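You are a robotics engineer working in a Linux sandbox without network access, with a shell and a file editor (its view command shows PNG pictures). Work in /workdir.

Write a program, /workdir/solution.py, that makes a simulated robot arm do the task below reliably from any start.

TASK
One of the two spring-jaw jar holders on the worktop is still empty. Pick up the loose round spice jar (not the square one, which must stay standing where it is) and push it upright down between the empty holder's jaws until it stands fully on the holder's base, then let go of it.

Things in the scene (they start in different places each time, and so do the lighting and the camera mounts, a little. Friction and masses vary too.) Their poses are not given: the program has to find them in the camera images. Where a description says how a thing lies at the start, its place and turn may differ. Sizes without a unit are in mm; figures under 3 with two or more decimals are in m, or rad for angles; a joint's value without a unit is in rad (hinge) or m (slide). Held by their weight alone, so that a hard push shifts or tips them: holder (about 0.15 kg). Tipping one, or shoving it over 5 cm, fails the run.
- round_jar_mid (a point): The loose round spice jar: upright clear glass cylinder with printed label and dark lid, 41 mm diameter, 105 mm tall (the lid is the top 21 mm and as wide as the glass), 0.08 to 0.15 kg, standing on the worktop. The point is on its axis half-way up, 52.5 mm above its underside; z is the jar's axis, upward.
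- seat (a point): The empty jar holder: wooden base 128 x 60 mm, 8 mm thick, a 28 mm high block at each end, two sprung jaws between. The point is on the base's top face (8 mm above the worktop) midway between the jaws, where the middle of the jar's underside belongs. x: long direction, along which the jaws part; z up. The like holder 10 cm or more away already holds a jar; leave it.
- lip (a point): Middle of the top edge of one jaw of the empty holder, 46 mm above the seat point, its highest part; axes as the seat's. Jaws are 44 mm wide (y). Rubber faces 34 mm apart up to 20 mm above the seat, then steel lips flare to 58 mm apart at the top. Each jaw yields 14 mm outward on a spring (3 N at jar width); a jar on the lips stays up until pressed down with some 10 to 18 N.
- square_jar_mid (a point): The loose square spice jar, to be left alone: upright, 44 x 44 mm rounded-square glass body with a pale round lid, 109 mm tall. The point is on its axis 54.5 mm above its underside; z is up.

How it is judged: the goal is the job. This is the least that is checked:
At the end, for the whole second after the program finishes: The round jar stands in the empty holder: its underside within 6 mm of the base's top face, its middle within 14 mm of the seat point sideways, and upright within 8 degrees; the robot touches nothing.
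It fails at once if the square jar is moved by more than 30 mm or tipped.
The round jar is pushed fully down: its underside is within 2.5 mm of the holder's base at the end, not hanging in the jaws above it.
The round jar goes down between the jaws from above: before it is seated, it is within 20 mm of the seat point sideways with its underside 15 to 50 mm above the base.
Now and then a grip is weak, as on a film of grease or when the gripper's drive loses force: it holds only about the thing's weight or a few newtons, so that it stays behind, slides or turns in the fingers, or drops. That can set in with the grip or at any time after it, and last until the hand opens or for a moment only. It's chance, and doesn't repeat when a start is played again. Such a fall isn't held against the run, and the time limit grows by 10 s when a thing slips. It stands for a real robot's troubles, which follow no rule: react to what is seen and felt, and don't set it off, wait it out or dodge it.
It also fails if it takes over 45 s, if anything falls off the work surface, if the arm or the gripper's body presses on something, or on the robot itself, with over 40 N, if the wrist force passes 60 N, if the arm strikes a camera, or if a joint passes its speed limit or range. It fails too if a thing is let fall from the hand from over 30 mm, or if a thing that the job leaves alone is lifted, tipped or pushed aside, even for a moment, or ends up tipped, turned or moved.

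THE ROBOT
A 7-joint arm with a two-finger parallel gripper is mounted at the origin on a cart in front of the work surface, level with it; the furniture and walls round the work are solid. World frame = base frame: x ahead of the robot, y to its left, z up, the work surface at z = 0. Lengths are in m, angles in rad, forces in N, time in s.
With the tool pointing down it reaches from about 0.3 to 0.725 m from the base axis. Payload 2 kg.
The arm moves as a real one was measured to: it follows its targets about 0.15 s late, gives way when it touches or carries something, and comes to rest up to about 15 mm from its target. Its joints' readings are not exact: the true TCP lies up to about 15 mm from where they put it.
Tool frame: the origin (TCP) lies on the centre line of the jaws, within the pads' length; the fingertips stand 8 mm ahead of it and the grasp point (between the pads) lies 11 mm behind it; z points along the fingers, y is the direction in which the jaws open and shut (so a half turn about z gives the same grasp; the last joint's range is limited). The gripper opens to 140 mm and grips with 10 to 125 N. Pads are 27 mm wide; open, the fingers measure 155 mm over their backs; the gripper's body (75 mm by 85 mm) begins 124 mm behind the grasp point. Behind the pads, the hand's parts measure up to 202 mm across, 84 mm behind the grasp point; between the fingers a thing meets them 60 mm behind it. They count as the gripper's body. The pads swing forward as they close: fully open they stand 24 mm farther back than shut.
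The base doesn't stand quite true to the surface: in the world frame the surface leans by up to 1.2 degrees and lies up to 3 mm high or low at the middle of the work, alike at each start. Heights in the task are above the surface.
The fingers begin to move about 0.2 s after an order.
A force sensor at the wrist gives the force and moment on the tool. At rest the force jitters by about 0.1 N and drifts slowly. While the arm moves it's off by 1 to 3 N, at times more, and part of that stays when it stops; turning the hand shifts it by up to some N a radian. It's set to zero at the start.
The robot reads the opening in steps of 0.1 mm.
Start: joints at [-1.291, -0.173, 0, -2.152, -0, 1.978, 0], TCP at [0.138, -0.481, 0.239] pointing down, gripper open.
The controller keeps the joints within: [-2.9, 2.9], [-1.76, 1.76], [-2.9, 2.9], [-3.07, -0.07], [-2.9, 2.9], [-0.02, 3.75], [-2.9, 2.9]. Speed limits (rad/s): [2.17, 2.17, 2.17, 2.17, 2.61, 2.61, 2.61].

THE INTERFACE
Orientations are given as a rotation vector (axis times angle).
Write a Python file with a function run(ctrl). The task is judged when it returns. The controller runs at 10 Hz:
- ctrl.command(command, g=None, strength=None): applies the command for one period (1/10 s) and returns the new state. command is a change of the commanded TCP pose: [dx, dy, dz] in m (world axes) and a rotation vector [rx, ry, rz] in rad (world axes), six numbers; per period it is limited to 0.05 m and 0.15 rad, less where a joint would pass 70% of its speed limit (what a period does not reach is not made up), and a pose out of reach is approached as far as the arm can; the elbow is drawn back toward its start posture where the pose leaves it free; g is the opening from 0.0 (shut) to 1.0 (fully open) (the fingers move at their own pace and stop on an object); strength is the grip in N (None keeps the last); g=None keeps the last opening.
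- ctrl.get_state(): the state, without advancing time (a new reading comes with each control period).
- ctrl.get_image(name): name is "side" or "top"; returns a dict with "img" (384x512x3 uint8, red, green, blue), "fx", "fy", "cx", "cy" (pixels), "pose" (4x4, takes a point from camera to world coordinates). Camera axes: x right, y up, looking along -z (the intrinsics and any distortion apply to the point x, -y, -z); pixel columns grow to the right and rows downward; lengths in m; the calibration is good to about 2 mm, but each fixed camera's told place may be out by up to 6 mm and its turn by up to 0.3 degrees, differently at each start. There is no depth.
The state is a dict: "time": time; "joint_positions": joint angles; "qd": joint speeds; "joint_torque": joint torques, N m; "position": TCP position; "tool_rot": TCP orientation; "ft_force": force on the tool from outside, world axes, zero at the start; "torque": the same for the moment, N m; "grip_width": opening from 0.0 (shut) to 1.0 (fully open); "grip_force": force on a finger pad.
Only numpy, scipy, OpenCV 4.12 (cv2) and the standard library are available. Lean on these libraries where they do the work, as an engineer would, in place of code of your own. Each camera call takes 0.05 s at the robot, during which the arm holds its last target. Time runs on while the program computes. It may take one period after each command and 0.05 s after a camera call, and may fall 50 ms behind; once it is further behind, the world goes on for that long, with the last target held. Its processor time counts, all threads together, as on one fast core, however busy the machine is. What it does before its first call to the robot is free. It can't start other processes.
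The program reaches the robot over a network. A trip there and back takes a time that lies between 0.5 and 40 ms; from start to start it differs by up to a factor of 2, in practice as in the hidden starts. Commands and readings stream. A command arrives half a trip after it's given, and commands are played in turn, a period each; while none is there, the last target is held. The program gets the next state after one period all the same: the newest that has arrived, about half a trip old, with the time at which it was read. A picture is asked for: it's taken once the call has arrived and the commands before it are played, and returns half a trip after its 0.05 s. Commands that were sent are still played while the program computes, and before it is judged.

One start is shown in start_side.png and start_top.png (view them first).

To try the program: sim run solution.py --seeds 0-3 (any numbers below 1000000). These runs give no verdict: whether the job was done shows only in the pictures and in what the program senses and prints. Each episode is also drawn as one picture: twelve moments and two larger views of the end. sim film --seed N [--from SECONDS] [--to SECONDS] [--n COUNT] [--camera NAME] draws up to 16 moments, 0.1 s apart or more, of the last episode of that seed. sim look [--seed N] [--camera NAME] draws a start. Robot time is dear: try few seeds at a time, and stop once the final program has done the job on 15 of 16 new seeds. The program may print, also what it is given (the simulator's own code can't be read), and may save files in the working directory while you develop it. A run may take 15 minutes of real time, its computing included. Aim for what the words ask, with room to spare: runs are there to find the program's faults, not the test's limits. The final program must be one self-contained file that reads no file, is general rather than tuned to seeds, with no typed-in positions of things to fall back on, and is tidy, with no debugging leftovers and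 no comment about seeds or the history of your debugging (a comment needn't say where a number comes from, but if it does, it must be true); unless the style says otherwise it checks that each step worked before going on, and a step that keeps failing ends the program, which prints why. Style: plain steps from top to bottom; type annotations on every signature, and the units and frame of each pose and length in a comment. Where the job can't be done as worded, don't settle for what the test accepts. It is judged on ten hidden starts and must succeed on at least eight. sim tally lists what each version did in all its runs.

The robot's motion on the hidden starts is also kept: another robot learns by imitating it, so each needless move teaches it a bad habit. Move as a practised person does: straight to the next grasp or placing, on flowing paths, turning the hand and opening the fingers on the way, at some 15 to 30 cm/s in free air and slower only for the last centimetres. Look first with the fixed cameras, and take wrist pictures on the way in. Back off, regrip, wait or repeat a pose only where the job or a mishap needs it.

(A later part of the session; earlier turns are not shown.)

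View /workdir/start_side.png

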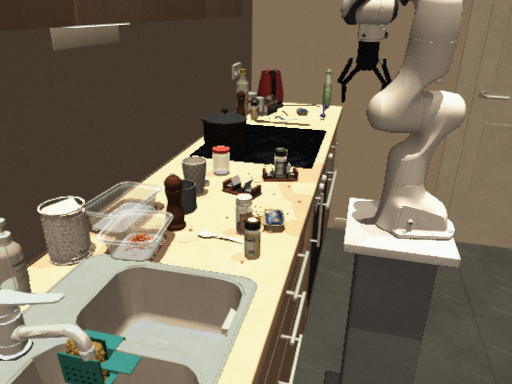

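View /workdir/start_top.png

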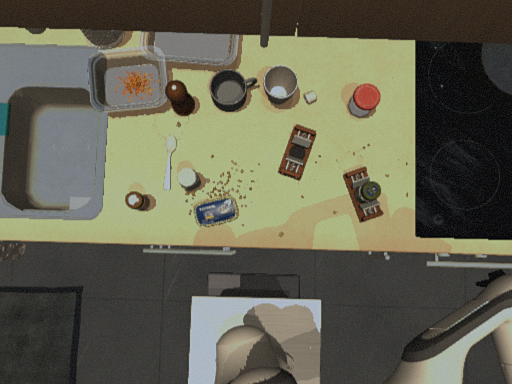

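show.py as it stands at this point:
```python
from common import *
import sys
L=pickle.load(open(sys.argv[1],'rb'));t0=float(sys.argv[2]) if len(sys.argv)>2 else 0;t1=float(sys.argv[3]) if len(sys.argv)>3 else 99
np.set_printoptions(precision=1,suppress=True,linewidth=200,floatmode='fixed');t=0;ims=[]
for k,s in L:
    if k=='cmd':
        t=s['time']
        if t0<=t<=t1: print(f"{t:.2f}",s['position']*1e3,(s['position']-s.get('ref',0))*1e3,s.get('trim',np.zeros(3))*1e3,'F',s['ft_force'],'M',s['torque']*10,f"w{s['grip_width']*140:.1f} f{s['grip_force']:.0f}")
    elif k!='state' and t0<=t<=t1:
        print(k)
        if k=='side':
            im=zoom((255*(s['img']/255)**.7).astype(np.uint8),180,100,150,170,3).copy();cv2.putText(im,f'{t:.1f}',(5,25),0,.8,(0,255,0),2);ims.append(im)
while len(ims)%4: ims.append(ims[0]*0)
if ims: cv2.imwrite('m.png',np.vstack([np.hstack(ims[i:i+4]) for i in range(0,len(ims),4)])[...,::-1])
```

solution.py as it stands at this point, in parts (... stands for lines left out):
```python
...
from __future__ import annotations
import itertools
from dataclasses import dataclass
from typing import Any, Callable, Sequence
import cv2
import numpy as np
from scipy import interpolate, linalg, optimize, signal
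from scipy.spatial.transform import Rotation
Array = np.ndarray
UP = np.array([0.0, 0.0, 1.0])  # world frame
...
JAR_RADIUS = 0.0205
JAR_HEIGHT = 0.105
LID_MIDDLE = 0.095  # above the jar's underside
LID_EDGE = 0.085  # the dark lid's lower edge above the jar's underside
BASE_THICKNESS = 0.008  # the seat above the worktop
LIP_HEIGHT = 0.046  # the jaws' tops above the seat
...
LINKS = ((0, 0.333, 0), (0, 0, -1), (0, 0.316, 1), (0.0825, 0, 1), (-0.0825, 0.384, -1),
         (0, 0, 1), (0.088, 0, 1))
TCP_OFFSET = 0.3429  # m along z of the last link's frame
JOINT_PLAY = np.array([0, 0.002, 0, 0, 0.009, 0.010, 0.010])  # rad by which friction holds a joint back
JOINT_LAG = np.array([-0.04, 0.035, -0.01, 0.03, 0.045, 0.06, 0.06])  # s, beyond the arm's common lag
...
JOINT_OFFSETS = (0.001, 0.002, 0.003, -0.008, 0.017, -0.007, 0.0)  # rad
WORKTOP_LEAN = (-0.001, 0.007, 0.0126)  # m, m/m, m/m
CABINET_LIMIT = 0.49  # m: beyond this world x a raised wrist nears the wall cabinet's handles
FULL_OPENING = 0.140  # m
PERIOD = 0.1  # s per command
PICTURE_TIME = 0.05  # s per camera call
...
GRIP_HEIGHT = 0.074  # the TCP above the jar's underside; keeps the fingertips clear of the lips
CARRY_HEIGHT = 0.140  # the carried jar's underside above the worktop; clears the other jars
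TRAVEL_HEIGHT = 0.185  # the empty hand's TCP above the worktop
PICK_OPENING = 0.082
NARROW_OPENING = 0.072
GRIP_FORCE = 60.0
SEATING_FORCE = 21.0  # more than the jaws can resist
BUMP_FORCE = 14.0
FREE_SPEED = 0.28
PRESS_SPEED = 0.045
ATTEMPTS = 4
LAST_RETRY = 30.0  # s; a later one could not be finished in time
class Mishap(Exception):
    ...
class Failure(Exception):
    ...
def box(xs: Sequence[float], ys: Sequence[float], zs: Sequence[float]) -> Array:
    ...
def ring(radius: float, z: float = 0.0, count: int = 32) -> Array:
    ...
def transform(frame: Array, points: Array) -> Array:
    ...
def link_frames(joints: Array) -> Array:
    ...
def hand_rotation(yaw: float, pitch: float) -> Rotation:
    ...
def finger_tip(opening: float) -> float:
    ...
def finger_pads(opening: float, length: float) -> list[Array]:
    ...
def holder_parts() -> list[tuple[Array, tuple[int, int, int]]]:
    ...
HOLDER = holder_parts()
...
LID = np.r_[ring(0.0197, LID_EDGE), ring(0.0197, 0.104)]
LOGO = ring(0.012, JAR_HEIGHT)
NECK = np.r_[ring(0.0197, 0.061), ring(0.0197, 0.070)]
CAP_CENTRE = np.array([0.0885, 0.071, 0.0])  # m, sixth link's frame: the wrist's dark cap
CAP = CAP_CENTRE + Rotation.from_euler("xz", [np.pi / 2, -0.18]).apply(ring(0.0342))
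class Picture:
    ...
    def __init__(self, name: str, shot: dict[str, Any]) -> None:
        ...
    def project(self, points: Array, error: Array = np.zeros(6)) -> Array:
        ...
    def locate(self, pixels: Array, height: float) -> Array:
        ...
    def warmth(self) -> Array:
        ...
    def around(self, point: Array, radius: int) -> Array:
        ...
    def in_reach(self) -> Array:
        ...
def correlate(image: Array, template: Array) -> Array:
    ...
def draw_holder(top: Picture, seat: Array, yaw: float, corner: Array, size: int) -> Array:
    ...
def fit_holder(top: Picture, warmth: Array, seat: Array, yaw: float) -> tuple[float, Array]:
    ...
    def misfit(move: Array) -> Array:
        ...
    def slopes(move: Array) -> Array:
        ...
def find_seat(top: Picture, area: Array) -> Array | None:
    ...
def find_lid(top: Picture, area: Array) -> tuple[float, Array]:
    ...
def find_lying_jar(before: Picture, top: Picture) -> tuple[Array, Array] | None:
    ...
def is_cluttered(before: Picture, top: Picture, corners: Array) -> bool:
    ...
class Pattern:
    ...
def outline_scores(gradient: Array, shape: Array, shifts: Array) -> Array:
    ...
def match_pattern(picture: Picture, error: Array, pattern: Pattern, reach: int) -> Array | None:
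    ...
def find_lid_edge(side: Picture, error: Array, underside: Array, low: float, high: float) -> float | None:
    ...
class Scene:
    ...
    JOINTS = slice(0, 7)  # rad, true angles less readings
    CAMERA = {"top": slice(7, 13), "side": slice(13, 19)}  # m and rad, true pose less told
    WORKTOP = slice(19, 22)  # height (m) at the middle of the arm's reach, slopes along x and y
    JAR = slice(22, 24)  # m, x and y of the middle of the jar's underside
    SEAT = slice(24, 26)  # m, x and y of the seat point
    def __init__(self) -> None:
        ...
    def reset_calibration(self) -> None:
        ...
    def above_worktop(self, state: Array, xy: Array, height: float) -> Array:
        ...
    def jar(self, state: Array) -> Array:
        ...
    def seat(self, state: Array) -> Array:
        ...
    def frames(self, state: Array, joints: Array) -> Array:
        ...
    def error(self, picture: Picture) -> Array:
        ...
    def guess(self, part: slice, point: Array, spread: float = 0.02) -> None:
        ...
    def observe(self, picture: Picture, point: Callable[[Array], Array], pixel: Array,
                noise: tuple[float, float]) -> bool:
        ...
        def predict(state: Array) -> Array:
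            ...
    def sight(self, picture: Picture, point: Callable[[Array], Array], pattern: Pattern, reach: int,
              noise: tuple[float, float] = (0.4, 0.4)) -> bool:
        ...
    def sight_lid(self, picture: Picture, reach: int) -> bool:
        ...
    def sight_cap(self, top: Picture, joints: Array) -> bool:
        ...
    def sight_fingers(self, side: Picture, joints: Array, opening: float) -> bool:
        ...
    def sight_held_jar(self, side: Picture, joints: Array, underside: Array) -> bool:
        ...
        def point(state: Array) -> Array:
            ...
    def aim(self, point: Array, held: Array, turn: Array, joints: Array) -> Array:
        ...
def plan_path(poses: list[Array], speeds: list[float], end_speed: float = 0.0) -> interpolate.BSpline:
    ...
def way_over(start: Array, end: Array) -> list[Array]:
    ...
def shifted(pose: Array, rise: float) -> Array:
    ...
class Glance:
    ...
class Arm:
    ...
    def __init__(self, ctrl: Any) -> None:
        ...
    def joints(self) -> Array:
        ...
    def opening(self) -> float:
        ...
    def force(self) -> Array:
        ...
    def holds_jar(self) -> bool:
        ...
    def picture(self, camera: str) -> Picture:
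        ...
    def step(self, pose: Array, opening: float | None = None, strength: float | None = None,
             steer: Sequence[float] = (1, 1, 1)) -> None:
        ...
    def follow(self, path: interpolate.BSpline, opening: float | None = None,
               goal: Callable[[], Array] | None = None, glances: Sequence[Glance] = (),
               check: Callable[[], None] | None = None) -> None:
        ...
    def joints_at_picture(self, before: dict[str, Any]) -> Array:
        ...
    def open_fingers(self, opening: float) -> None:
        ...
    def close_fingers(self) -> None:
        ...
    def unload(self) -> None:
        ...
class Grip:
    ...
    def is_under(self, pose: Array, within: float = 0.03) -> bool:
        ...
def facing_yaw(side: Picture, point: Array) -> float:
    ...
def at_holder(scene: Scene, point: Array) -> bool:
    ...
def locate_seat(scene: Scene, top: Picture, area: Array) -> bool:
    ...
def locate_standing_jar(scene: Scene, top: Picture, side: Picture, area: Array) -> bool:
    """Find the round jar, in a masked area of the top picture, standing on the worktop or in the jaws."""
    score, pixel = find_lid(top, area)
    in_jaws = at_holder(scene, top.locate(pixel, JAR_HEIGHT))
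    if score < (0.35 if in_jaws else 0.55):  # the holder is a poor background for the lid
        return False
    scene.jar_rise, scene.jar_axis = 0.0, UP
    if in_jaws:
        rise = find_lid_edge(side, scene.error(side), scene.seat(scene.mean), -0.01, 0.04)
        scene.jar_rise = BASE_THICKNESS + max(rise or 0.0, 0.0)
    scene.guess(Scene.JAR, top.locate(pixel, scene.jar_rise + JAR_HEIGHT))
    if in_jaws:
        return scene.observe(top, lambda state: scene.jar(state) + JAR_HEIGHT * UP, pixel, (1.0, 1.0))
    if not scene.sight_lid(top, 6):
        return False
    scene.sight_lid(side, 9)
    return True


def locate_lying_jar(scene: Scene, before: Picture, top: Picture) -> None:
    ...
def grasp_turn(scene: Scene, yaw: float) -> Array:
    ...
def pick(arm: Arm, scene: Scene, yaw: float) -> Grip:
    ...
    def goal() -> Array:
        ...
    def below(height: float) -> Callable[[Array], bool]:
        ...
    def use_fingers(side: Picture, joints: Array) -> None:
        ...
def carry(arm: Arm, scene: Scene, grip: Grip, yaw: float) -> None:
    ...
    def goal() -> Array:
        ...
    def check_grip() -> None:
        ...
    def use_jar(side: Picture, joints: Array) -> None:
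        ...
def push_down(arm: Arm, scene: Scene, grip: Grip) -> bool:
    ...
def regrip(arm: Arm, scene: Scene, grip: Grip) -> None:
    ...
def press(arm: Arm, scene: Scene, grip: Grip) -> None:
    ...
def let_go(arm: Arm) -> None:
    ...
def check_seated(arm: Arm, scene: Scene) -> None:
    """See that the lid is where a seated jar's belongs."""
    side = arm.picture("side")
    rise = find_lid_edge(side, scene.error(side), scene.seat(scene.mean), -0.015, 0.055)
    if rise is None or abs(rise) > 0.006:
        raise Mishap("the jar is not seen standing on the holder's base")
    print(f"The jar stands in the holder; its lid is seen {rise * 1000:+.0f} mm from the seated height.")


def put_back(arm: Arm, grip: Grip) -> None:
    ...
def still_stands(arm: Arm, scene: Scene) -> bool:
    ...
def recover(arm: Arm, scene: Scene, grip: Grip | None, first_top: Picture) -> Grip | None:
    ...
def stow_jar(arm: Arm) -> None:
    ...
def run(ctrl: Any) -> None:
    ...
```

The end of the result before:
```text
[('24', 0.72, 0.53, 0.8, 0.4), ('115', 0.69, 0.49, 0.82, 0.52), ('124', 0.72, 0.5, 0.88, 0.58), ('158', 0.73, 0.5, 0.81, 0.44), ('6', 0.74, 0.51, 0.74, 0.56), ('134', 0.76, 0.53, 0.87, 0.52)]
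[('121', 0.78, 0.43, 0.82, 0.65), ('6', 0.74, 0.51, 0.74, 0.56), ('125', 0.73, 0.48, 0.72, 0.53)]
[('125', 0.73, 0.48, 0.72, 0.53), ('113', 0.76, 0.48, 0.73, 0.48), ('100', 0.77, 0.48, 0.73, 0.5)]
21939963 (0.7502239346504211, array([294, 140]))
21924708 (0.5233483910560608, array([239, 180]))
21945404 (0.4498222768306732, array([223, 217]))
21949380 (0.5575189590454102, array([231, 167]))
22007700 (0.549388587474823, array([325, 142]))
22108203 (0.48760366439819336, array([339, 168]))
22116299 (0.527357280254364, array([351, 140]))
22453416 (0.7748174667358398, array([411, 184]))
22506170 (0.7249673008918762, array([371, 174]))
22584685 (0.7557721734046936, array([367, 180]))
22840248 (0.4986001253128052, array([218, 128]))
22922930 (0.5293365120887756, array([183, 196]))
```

```bash
cd /workdir; python3 - <<'E'
s=open('solution.py').read()
a="""    in_jaws = at_holder(scene, top.locate(pixel, JAR_HEIGHT))
    if score < (0.35 if in_jaws else 0.55):  # the holder is a poor background for the lid
        return False
"""
assert a in s
s=s.replace(a,"""    if score < 0.6:
        return False
    in_jaws = at_holder(scene, top.locate(pixel, JAR_HEIGHT))
""").replace("    if in_jaws:\n        return scene.observe","    if in_jaws:  # the dark holder blurs the lid's outline\n        return scene.observe")
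open('solution.py','w').write(s)
E
(cat solution.py shim.py; echo "AFTER=True") > dev.py; sim run dev.py --seeds 21,13,124 | grep -v printed
mk(){ (cat solution.py shim.py inj.py; echo "MODE=lambda p:$1"; echo "AFTER=True") > dev.py; echo "== $1"; sim run dev.py --seeds $2 | grep -v -e printed; }
mk "('lift',.55,3)" 15
```

```text
seed 21: ran (13.8 s, 0.13 s of it while the program computed)
  peaks (forces smoothed over 0.04 s; joint_speed as a share of its limit): {'wrist_N': 27.02, 'joint_speed': 0.29}
    The jar stands in the holder; its lid is seen +3 mm from the seated height.
    top(0.1,-0.1) top(0.3,-0.6) side(4.0,1.7) top(-2.7,0.9) side(-0.1,0.1) side(0.2,0.7) side(-0.3,-0.8) side(0.3,-1.9) top(0.7,-0.3)
    LOG logs/23426427.pkl
seed 13: ran (15.19 s, 0.13 s of it while the program computed)
  peaks (forces smoothed over 0.04 s; joint_speed as a share of its limit): {'wrist_N': 27.84, 'joint_speed': 0.3}
    The jar stands in the holder; its lid is seen +1 mm from the seated height.
    top(0.0,-0.1) top(-0.6,-0.4) side(2.9,-0.3) top(-1.9,0.5) side(0.1,-0.5) side(0.0,-0.3) side(-0.3,-0.2) side(0.3,-1.3) top(0.8,0.0)
    LOG logs/23432659.pkl
seed 124: ran (15.5 s, 0.14 s of it while the program computed)
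  peaks (forces smoothed over 0.04 s; joint_speed as a share of its limit): {'wrist_N': 27.26, 'joint_speed': 0.32}
    The jar stands in the holder; its lid is seen +4 mm from the seated height.
    top(0.2,-0.2) top(-0.5,-0.1) side(5.3,4.2) top(-0.1,-0.5) side(0.5,1.2) side(-0.1,0.3) side(-0.4,0.4) side(0.1,-2.5) top(-0.1,0.2)
    LOG logs/23430360.pkl
seed 13 drawn, picture: /workdir/pics/film_32_13.png
seed 21 drawn, picture: /workdir/pics/film_32_21.png
seed 124 drawn, picture: /workdir/pics/film_32_124.png
3 run
== ('lift',.55,3)
seed 15: ran (10.79 s, 0.28 s of it while the program computed)
  peaks (forces smoothed over 0.04 s; joint_speed as a share of its limit): {'wrist_N': 6.16, 'joint_speed': 0.3}
    At 5.5 s the jar slipped out of the fingers.
    Giving up: the fallen jar points at the robot or the cabinet, so the hand can't lean over it.
    top(0.4,-0.2) top(-0.4,-0.6) side(0.8,1.2) top(-1.7,0.6) side(0.5,0.2) side(0.2,-0.4) side(-0.6,0.3) top(0.6,-0.0) top(0.3,0.3)
    LOG logs/23492136.pkl
seed 15 drawn, picture: /workdir/pics/film_33_15.png
1 run
```

```bash
cd /workdir; cat > t11.py <<'E'
from solution import *
import pickle,sys
np.set_printoptions(precision=1,suppress=True)
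o=[]
for f in sys.argv[1:]:
    L=pickle.load(open(f,'rb'));sc=Scene();sc.mean=L[0][1]['x'].copy();seat=sc.seat(sc.mean)
    T=[Picture(k,s) for k,s in L if k=='top'];S=[Picture(k,s) for k,s in L if k=='side'];a,t=T[0],T[-1]
    c=np.int32(a.project(seat))-36;m=np.ones((72,72),np.uint8);lidp=find_lid(t,t.around(seat+.1*UP,12))[1]
    cv2.line(m,(36,36),(lidp-c).tolist(),0,26);m&=cv2.dilate(np.uint8(a.gray[c[1]:c[1]+72,c[0]:c[0]+72]<.6*np.median(a.gray[a.in_reach()])),np.ones((5,5)))
    W=[x.warmth()[c[1]:c[1]+72,c[0]:c[0]+72].copy() for x in (a,t)]
    _,w=cv2.findTransformECC(W[0],W[1],np.eye(2,3,dtype=np.float32),0,(3,50,1e-4),m,3);sh=w[:,2]
    d=a.locate(a.project(seat)+sh,seat[2])-seat
    P=Pattern([LID+seat],[LOGO+seat]);er=sc.error(t);s=match_pattern(t,er,P,6);lid=t.locate(t.project(seat+.1*UP)+s,seat[2]+.1)-seat-.1*UP
    C=[s for k,s in L if k=='cmd' and s['grip_force']>30];g=C[0];e=min(C[len(C)*2//3:],key=lambda s:s['position'][2])
    h=transform(linalg.inv(sc.frames(sc.mean,g['joint_positions'])[6]),sc.jar(sc.mean));tool=sc.frames(sc.mean,e['joint_positions'])[6]
    print(f,'holder moved',d*1e3,'lid-holder',(lid-d)*1e3,'held',h*1e3,'stall',(transform(tool,h*[1,0,1])-seat)*1e3,'edge',find_lid_edge(S[-1],sc.error(S[-1]),seat,-.01,.02),match_pattern(S[-1],sc.error(S[-1]),P,4))
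    row=[]
    for p in (S[0],S[-1],a,t):
        c=np.int32(p.project(seat+.04*UP))-32;z=cv2.resize(np.uint8(255*(p.rgb/255)**.7)[c[1]:c[1]+64,c[0]:c[0]+64],None,fx=7,fy=7,interpolation=cv2.INTER_CUBIC)
        for x in (LID,ring(.0205),box((-.001,.001),(0,),(0,))): cv2.polylines(z,[cv2.convexHull(np.int32((p.project(x+seat,sc.error(p))-c+.5)*7))],True,(0,255,0))
        row.append(z)
    o.append(np.hstack(row))
cv2.imwrite('m.png',np.vstack(o)[...,::-1])
E
python3 t11.py logs/23426427.pkl logs/23432659.pkl logs/23430360.pkl
```

View /workdir/m.png

```text
logs/23426427.pkl holder moved [ 2.5  1.1 -0. ] lid-holder [-2.1 -2.   0. ] held [-1.5 -0.4 76.7] stall [-0.3  0.7  0.2] edge 0.003 [-0.3 -0.4]
logs/23432659.pkl holder moved [ 2.3  0.1 -0. ] lid-holder [-1.1  0.4  0. ] held [-0.3  0.8 75.6] stall [ 0.2  0.  -0.1] edge 0.001 [-0.7  0.3]
logs/23430360.pkl holder moved [ 3.6  1.5 -0. ] lid-holder [-0.6 -1.2  0. ] held [-3.4  3.  71.3] stall [ 0.8  0.2 -0.6] edge 0.004 [-0.1 -0.6]
```

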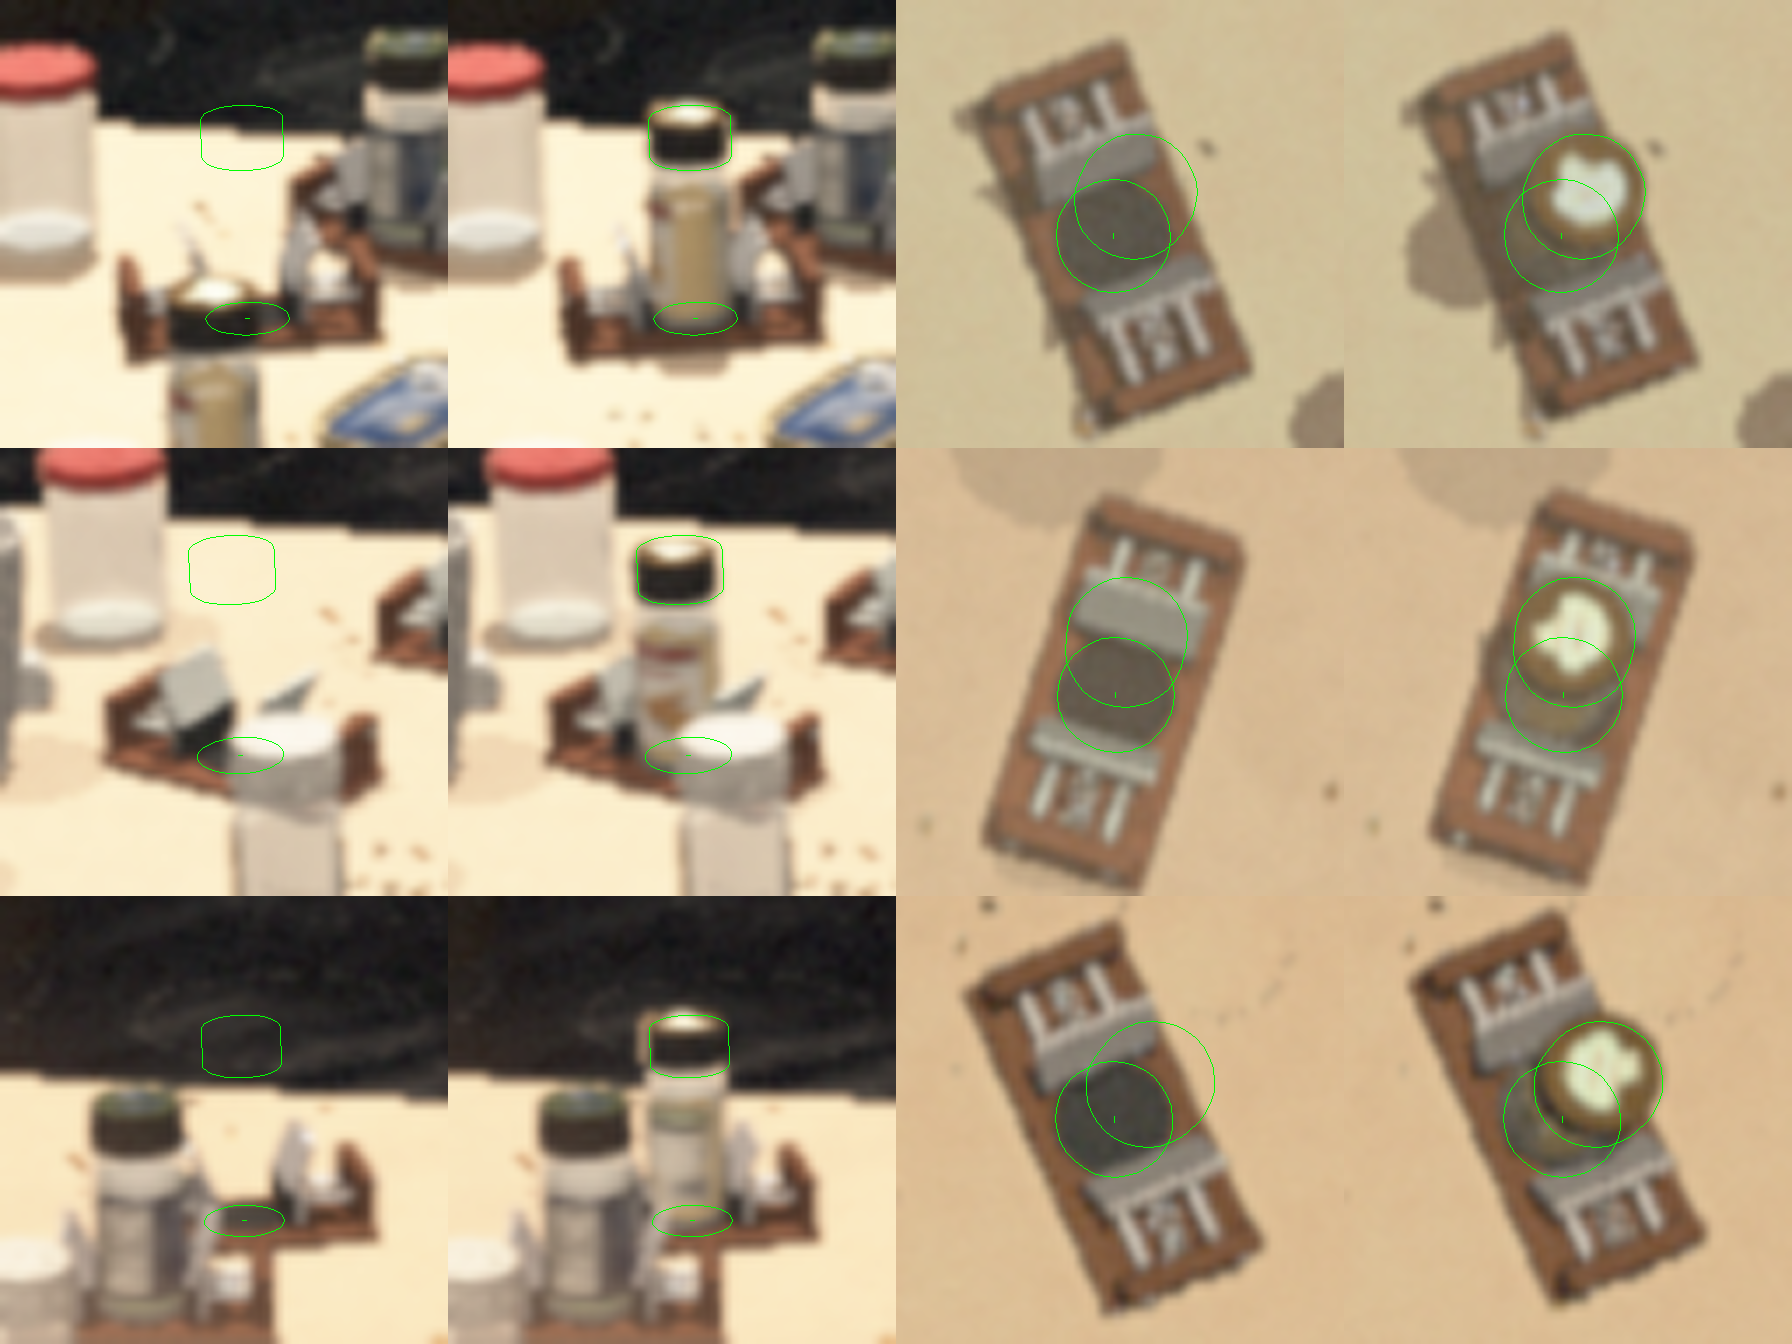

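```bash
cd /workdir; sed -i 's/if rise is None or abs(rise) > 0.006:/if rise is None or abs(rise) > 0.008:/' solution.py; cat > topple.py <<'E'
AFTER=True
_carry=carry;FIRST=[1]
def carry(arm,scene,grip,yaw):
    if not FIRST: return _carry(arm,scene,grip,yaw)
    FIRST.clear();jar=scene.jar(scene.mean);pitch=-.55 if jar[1]>.25 else .55
    p=scene.aim(jar+.016*UP,grip.underside,np.array([np.pi,pitch]),arm.joints)
    arm.follow(plan_path([arm.pose,shifted(arm.pose,.025),p],[.1,.15]));arm.open_fingers(.072)
    for _ in range(4): arm.step(arm.pose)
    raise Mishap('harness toppled the jar')
E
cat solution.py shim.py topple.py > dev.py; sim run dev.py --seeds 101,113 | grep -v printed
```

```text
seed 101: ran (29.08 s, 0.32 s of it while the program computed)
  peaks (forces smoothed over 0.04 s; joint_speed as a share of its limit): {'wrist_N': 25.91, 'joint_speed': 0.43}
    At 7.6 s harness toppled the jar.
    The jar stands in the holder; its lid is seen +5 mm from the seated height.
    top(0.3,-0.2) top(0.1,0.3) side(-0.1,-0.4) top(-0.2,0.7) side(0.6,-1.3) side(-0.2,0.5) side(-1.6,0.8) top(0.4,-0.6) top(0.2,-0.4) top(0.5,-0.2) side(-0.8,-1.3) side(-0.2,-0.9) side(-0.4,-1.2) side(-0.4,-0.4) top(-1.2,0.0)
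    LOG logs/23593037.pkl
seed 113: ran (13.75 s, 0.33 s of it while the program computed)
  peaks (forces smoothed over 0.04 s; joint_speed as a share of its limit): {'wrist_N': 5.2, 'joint_speed': 0.46}
    At 7.1 s harness toppled the jar.
    Giving up: the fallen jar points at the robot or the cabinet, so the hand can't lean over it.
    top(0.5,-0.1) top(0.2,-0.1) side(-1.0,-0.3) top(-2.0,-4.0) side(0.2,0.0) side(-0.2,0.3) top(1.1,1.6) top(1.0,1.9)
    LOG logs/23563498.pkl
seed 101 drawn, picture: /workdir/pics/film_35_101.png
seed 113 drawn, picture: /workdir/pics/film_35_113.png
2 run
```

```bash
cd /workdir; python3 t11.py logs/23593037.pkl; sim film --seed 101 --from 14 --to 24 --n 16; python3 show.py logs/23593037.pkl 20 25.5 | cut -c1-140; python3 t11.py logs/23593037.pkl >/dev/null
```

View /workdir/pics/film_35_101.png

View /workdir/m.png

```text
logs/23593037.pkl holder moved [ 5.6 -2.2 -0. ] lid-holder [ 1.7 -1.5  0. ] held [ 0.1 -5.8 74.2] stall [  6.4 -60.3  30.3] edge 0.005 [-2.1 -1. ]
picture: /workdir/pics/part_0_101.png
20.07 [392.7 108.4 216.6] [ 1.4 27.1 -1.0] [ 7.7 -5.7  2.4] F [ 0.9  0.3 -0.9] M [-8.5 -0.2 -0.3] w37.4 f64
20.18 [393.7  87.9 217.3] [ 2.6 26.8 -0.6] [ 6.9 -5.7  2.5] F [0.1 1.3 0.1] M [-7.1 -0.4 -0.3] w37.4 f64
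20.27 [394.1  67.5 217.2] [ 3.0 26.6 -1.0] [ 6.1 -5.6  2.7] F [-1.1 -0.1 -1.0] M [-5.4 -0.4 -0.1] w37.4 f64
20.38 [393.8  47.2 216.9] [ 2.9 26.4 -1.6] [ 5.2 -5.5  3.0] F [-0.1  0.1 -0.6] M [-3.7 -0.8 -0.3] w37.4 f64
20.48 [393.3  26.8 216.8] [ 2.5 26.1 -2.1] [ 4.5 -5.4  3.5] F [ 1.4  1.1 -2.5] M [-2.0 -0.8 -0.0] w37.4 f64
20.57 [392.7   6.5 216.9] [ 1.9 25.9 -2.3] [ 4.0 -5.4  4.1] F [-0.4  1.5 -2.4] M [-0.1 -1.0 -0.2] w37.4 f64
20.68 [392.0 -13.7 217.2] [ 1.4 25.7 -2.4] [ 3.6 -5.3  4.7] F [-0.0  0.4 -1.7] M [ 1.6 -1.2 -0.2] w37.4 f64
20.77 [391.5 -33.7 217.6] [ 1.0 25.6 -2.3] [ 3.4 -5.2  5.2] F [ 0.1  1.5 -1.9] M [ 3.3 -1.2 -0.1] w37.4 f64
20.88 [391.3 -53.7 218.6] [ 0.9 25.6 -1.7] [ 3.2 -5.1  5.6] F [-0.1  0.6 -1.8] M [ 4.9 -1.2 -0.1] w37.4 f64
20.98 [391.2 -73.7 220.2] [ 0.9 25.4 -0.3] [ 2.9 -5.0  5.6] F [ 0.4 -0.9 -1.8] M [ 6.7 -1.4 -0.0] w37.4 f64
21.07 [391.2 -93.6 222.4] [ 1.1 25.3  1.6] [ 2.7 -4.9  5.0] F [-0.7 -0.8 -1.0] M [ 8.2 -2.0  0.1] w37.4 f64
21.18 [ 390.4 -113.5  223.9] [ 0.3 25.3  2.8] [ 2.6 -4.9  4.0] F [-0.4  0.7 -0.6] M [ 9.8 -1.6 -0.1] w37.4 f64
21.27 [ 389.6 -133.3  223.9] [-0.2 25.2  2.5] [ 2.7 -4.8  3.2] F [-0.3  0.8 -1.8] M [11.5 -1.8  0.1] w37.4 f64
21.38 [ 389.4 -153.1  222.7] [-0.4 25.0  1.6] [ 2.9 -4.7  2.7] F [-0.9 -0.6 -1.8] M [13.4 -2.1  0.0] w37.4 f64
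21.48 [ 389.4 -172.7  221.1] [-0.3 23.4  2.3] [ 3.0 -4.6  2.7] F [ 0.3 -0.1 -3.3] M [14.4 -1.8  0.0] w37.4 f64
21.57 [ 389.7 -191.2  218.7] [ 0.2 27.3  9.8] [ 3.0 -4.6  2.7] F [-0.3  0.6 -2.0] M [16.2 -1.7  0.1] w37.4 f64
side
21.73 [ 391.1 -218.8  206.9] [ 1.6  9.3 19.2] [ 2.5 -3.8  2.2] F [-1.0  0.7 -2.1] M [16.7 -1.0 -0.2] w37.4 f64
side
21.88 [ 392.0 -227.5  184.7] [ 2.6  0.4 23.7] [ 1.8 -3.3  2.3] F [-0.4  0.1 -0.4] M [18.4 -1.0  0.0] w37.4 f64
top
22.03 [ 391.2 -225.9  157.0] [1.8 1.6 9.7] [ 1.3 -3.9  2.6] F [-0.4 -0.8 -1.7] M [21.1 -1.0  0.0] w37.4 f64
22.13 [ 389.4 -225.4  144.4] [0.1 2.5 1.6] [ 1.3 -4.6  3.2] F [-0.4  0.0 -2.0] M [20.4 -1.2 -0.1] w37.4 f64
22.23 [ 387.8 -226.4  139.1] [-1.6  1.6  0.3] [ 1.7 -5.0  3.2] F [-0.4  0.5 -2.4] M [19.7 -1.2 -0.1] w37.4 f64
22.33 [ 387.6 -228.0  138.9] [-1.9  0.0  4.4] [ 2.3 -5.0  3.2] F [-0.3 -0.6 -1.6] M [18.5 -1.3  0.1] w37.4 f64
22.43 [ 387.9 -229.2  139.1] [-1.5 -1.2  9.1] [ 2.7 -4.6  3.2] F [-0.4 -0.1 -1.1] M [18.4 -1.6  0.3] w37.4 f64
22.53 [ 387.8 -229.7  136.9] [-1.6 -1.8 11.4] [ 3.2 -4.1  3.2] F [-0.3  0.1 -1.2] M [18.4 -1.3  0.0] w37.4 f64
22.63 [ 387.7 -229.7  132.3] [-1.8 -1.8 11.3] [ 3.7 -3.6  3.2] F [-0.0 -0.8 -1.3] M [18.9 -1.4  0.2] w37.4 f64
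22.73 [ 387.6 -229.5  126.8] [-1.9 -1.7 10.1] [ 4.2 -3.1  3.2] F [ 0.0 -0.6 -0.7] M [19.0 -1.4  0.2] w37.4 f64
22.83 [ 387.6 -229.2  121.4] [-2.0 -1.5  9.1] [ 4.8 -2.7  3.2] F [ 0.5 -0.0 -1.1] M [17.7 -3.2  1.4] w37.4 f64
22.93 [ 388.2 -228.9  117.0] [-1.4 -1.2  9.1] [ 5.2 -2.4  3.2] F [ 0.2 -0.5 -0.7] M [18.4 -2.6  1.2] w37.4 f64
23.03 [ 388.5 -228.8  113.1] [-1.1 -1.2  9.7] [ 5.5 -2.1  3.2] F [-0.2  0.3  0.5] M [14.5 -0.8 -0.2] w37.4 f64
23.13 [ 388.9 -229.4  110.6] [-0.7 -1.9 11.8] [ 5.7 -1.5  3.2] F [-0.4 -0.9  1.1] M [12.7 -0.1 -0.5] w37.4 f64
23.23 [ 389.2 -229.7  107.9] [-0.4 -2.2 13.5] [ 5.8 -0.9  3.2] F [-1.0 -0.2  2.4] M [ 9.7  0.8 -1.1] w37.4 f64
23.33 [ 389.3 -229.5  104.3] [-0.3 -2.0 14.4] [ 5.9 -0.3  3.2] F [-0.5 -1.4  0.9] M [11.2 -0.5  0.0] w37.4 f64
23.43 [ 389.1 -229.2  100.0] [-0.6 -1.8 14.6] [6.1 0.1 3.2] F [-0.2 -0.4  1.7] M [11.7 -0.6 -0.3] w37.4 f64
23.53 [ 389.3 -228.7   95.6] [-0.5 -1.3 14.8] [6.2 0.5 3.2] F [-1.1 -0.6  1.3] M [11.2 -0.3 -0.5] w37.4 f64
23.63 [ 389.4 -228.2   91.2] [-0.4 -0.8 14.9] [6.3 0.7 3.2] F [-0.4 -0.5  1.1] M [11.5 -0.3 -0.7] w37.4 f64
23.73 [ 389.8 -228.1   87.5] [-0.0 -0.8 15.6] [6.3 0.9 3.2] F [-5.0  1.6 13.9] M [-12.0  11.8 -11.2] w37.4 f65
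23.83 [ 391.8 -228.9   87.5] [ 1.9 -1.7 20.1] [5.7 1.4 3.2] F [-3.6  1.6 11.1] M [-4.5  7.3 -7.2] w37.4 f65
23.93 [ 393.0 -229.3   87.3] [ 3.2 -2.2 24.5] [4.7 2.0 3.2] F [-4.2  1.9 14.0] M [-11.3   9.0  -8.5] w37.4 f65
24.03 [ 394.3 -230.0   87.2] [ 4.5 -2.8 28.8] [3.4 2.8 3.2] F [-4.3  2.4 17.2] M [-17.7  10.3  -9.8] w37.4 f65
24.13 [ 395.3 -230.5   87.1] [ 5.4 -3.4 33.2] [1.7 3.8 3.2] F [-5.1  3.1 20.4] M [-22.9  10.8 -10.7] w37.4 f65
24.23 [ 395.7 -230.9   87.0] [ 5.9 -3.8 37.6] [-0.0  4.8  3.2] F [-5.3  3.8 23.6] M [-28.4  11.6 -11.8] w37.4 f65
24.33 [ 396.0 -231.1   87.0] [ 3.2 -2.1 18.8] [-0.0  4.8  3.2] F [-5.3  4.4 24.2] M [-29.9  11.4 -11.5] w37.4 f65
24.43 [ 396.3 -230.9   87.5] [ 0.5 -0.0  0.5] [-0.0  4.8  3.2] F [-2.9  2.3 10.1] M [-2.4  5.3 -5.5] w37.4 f64
24.53 [ 396.0 -231.0   87.9] [ 0.2 -0.2  1.0] [-0.0  4.8  3.2] F [-1.4 -1.0 -0.6] M [16.1  0.6 -1.8] w37.4 f64
24.63 [ 397.2 -230.3   87.9] [1.5 0.5 0.9] [-0.0  4.8  3.2] F [ 0.2 -0.6  0.1] M [15.8 -1.1  0.4] w59.8 f0
24.73 [ 397.9 -230.1   88.1] [ 2.2  0.7 -2.4] [-0.7  4.6  3.0] F [ 0.1 -0.4 -0.3] M [15.8 -1.0  0.2] w71.9 f0
24.83 [ 396.8 -229.3   88.3] [  1.1   1.6 -12.6] [-1.0  4.1  3.0] F [-0.7  0.3 -1.5] M [17.1 -0.9 -0.1] w71.9 f0
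24.93 [ 396.7 -229.4   93.4] [  1.0   1.4 -25.0] [-1.3  3.7  3.1] F [-0.1  0.4 -2.0] M [17.7 -1.1  0.0] w71.9 f0
25.03 [ 398.0 -232.1  107.8] [  2.2  -1.2 -27.0] [-2.0  4.1  3.1] F [ 0.1 -0.3  0.1] M [16.6 -1.2  0.1] w71.9 f0
25.13 [ 399.5 -234.4  128.5] [  3.8  -3.5 -15.8] [-3.1  5.1  3.1] F [-0.1 -0.3  1.5] M [14.6 -1.7  0.5] w71.9 f0
25.23 [ 400.4 -233.8  146.0] [ 4.6 -3.0 -1.0] [-4.5  6.0  2.3] F [-0.2 -1.6  2.8] M [13.6 -1.4  0.5] w71.9 f0
25.33 [ 398.9 -230.9  152.6] [ 3.1 -0.0  5.6] [-5.5  6.0  0.3] F [ 0.0 -0.7  0.9] M [14.6 -1.3  0.5] w71.9 f0
side
25.48 [ 392.6 -228.0  148.6] [-4.4  1.4 -7.1] [ 1.3 -0.4  1.0] F [-0.8  1.2 -2.2] M [17.7 -1.0  0.3] w71.9 f0
```

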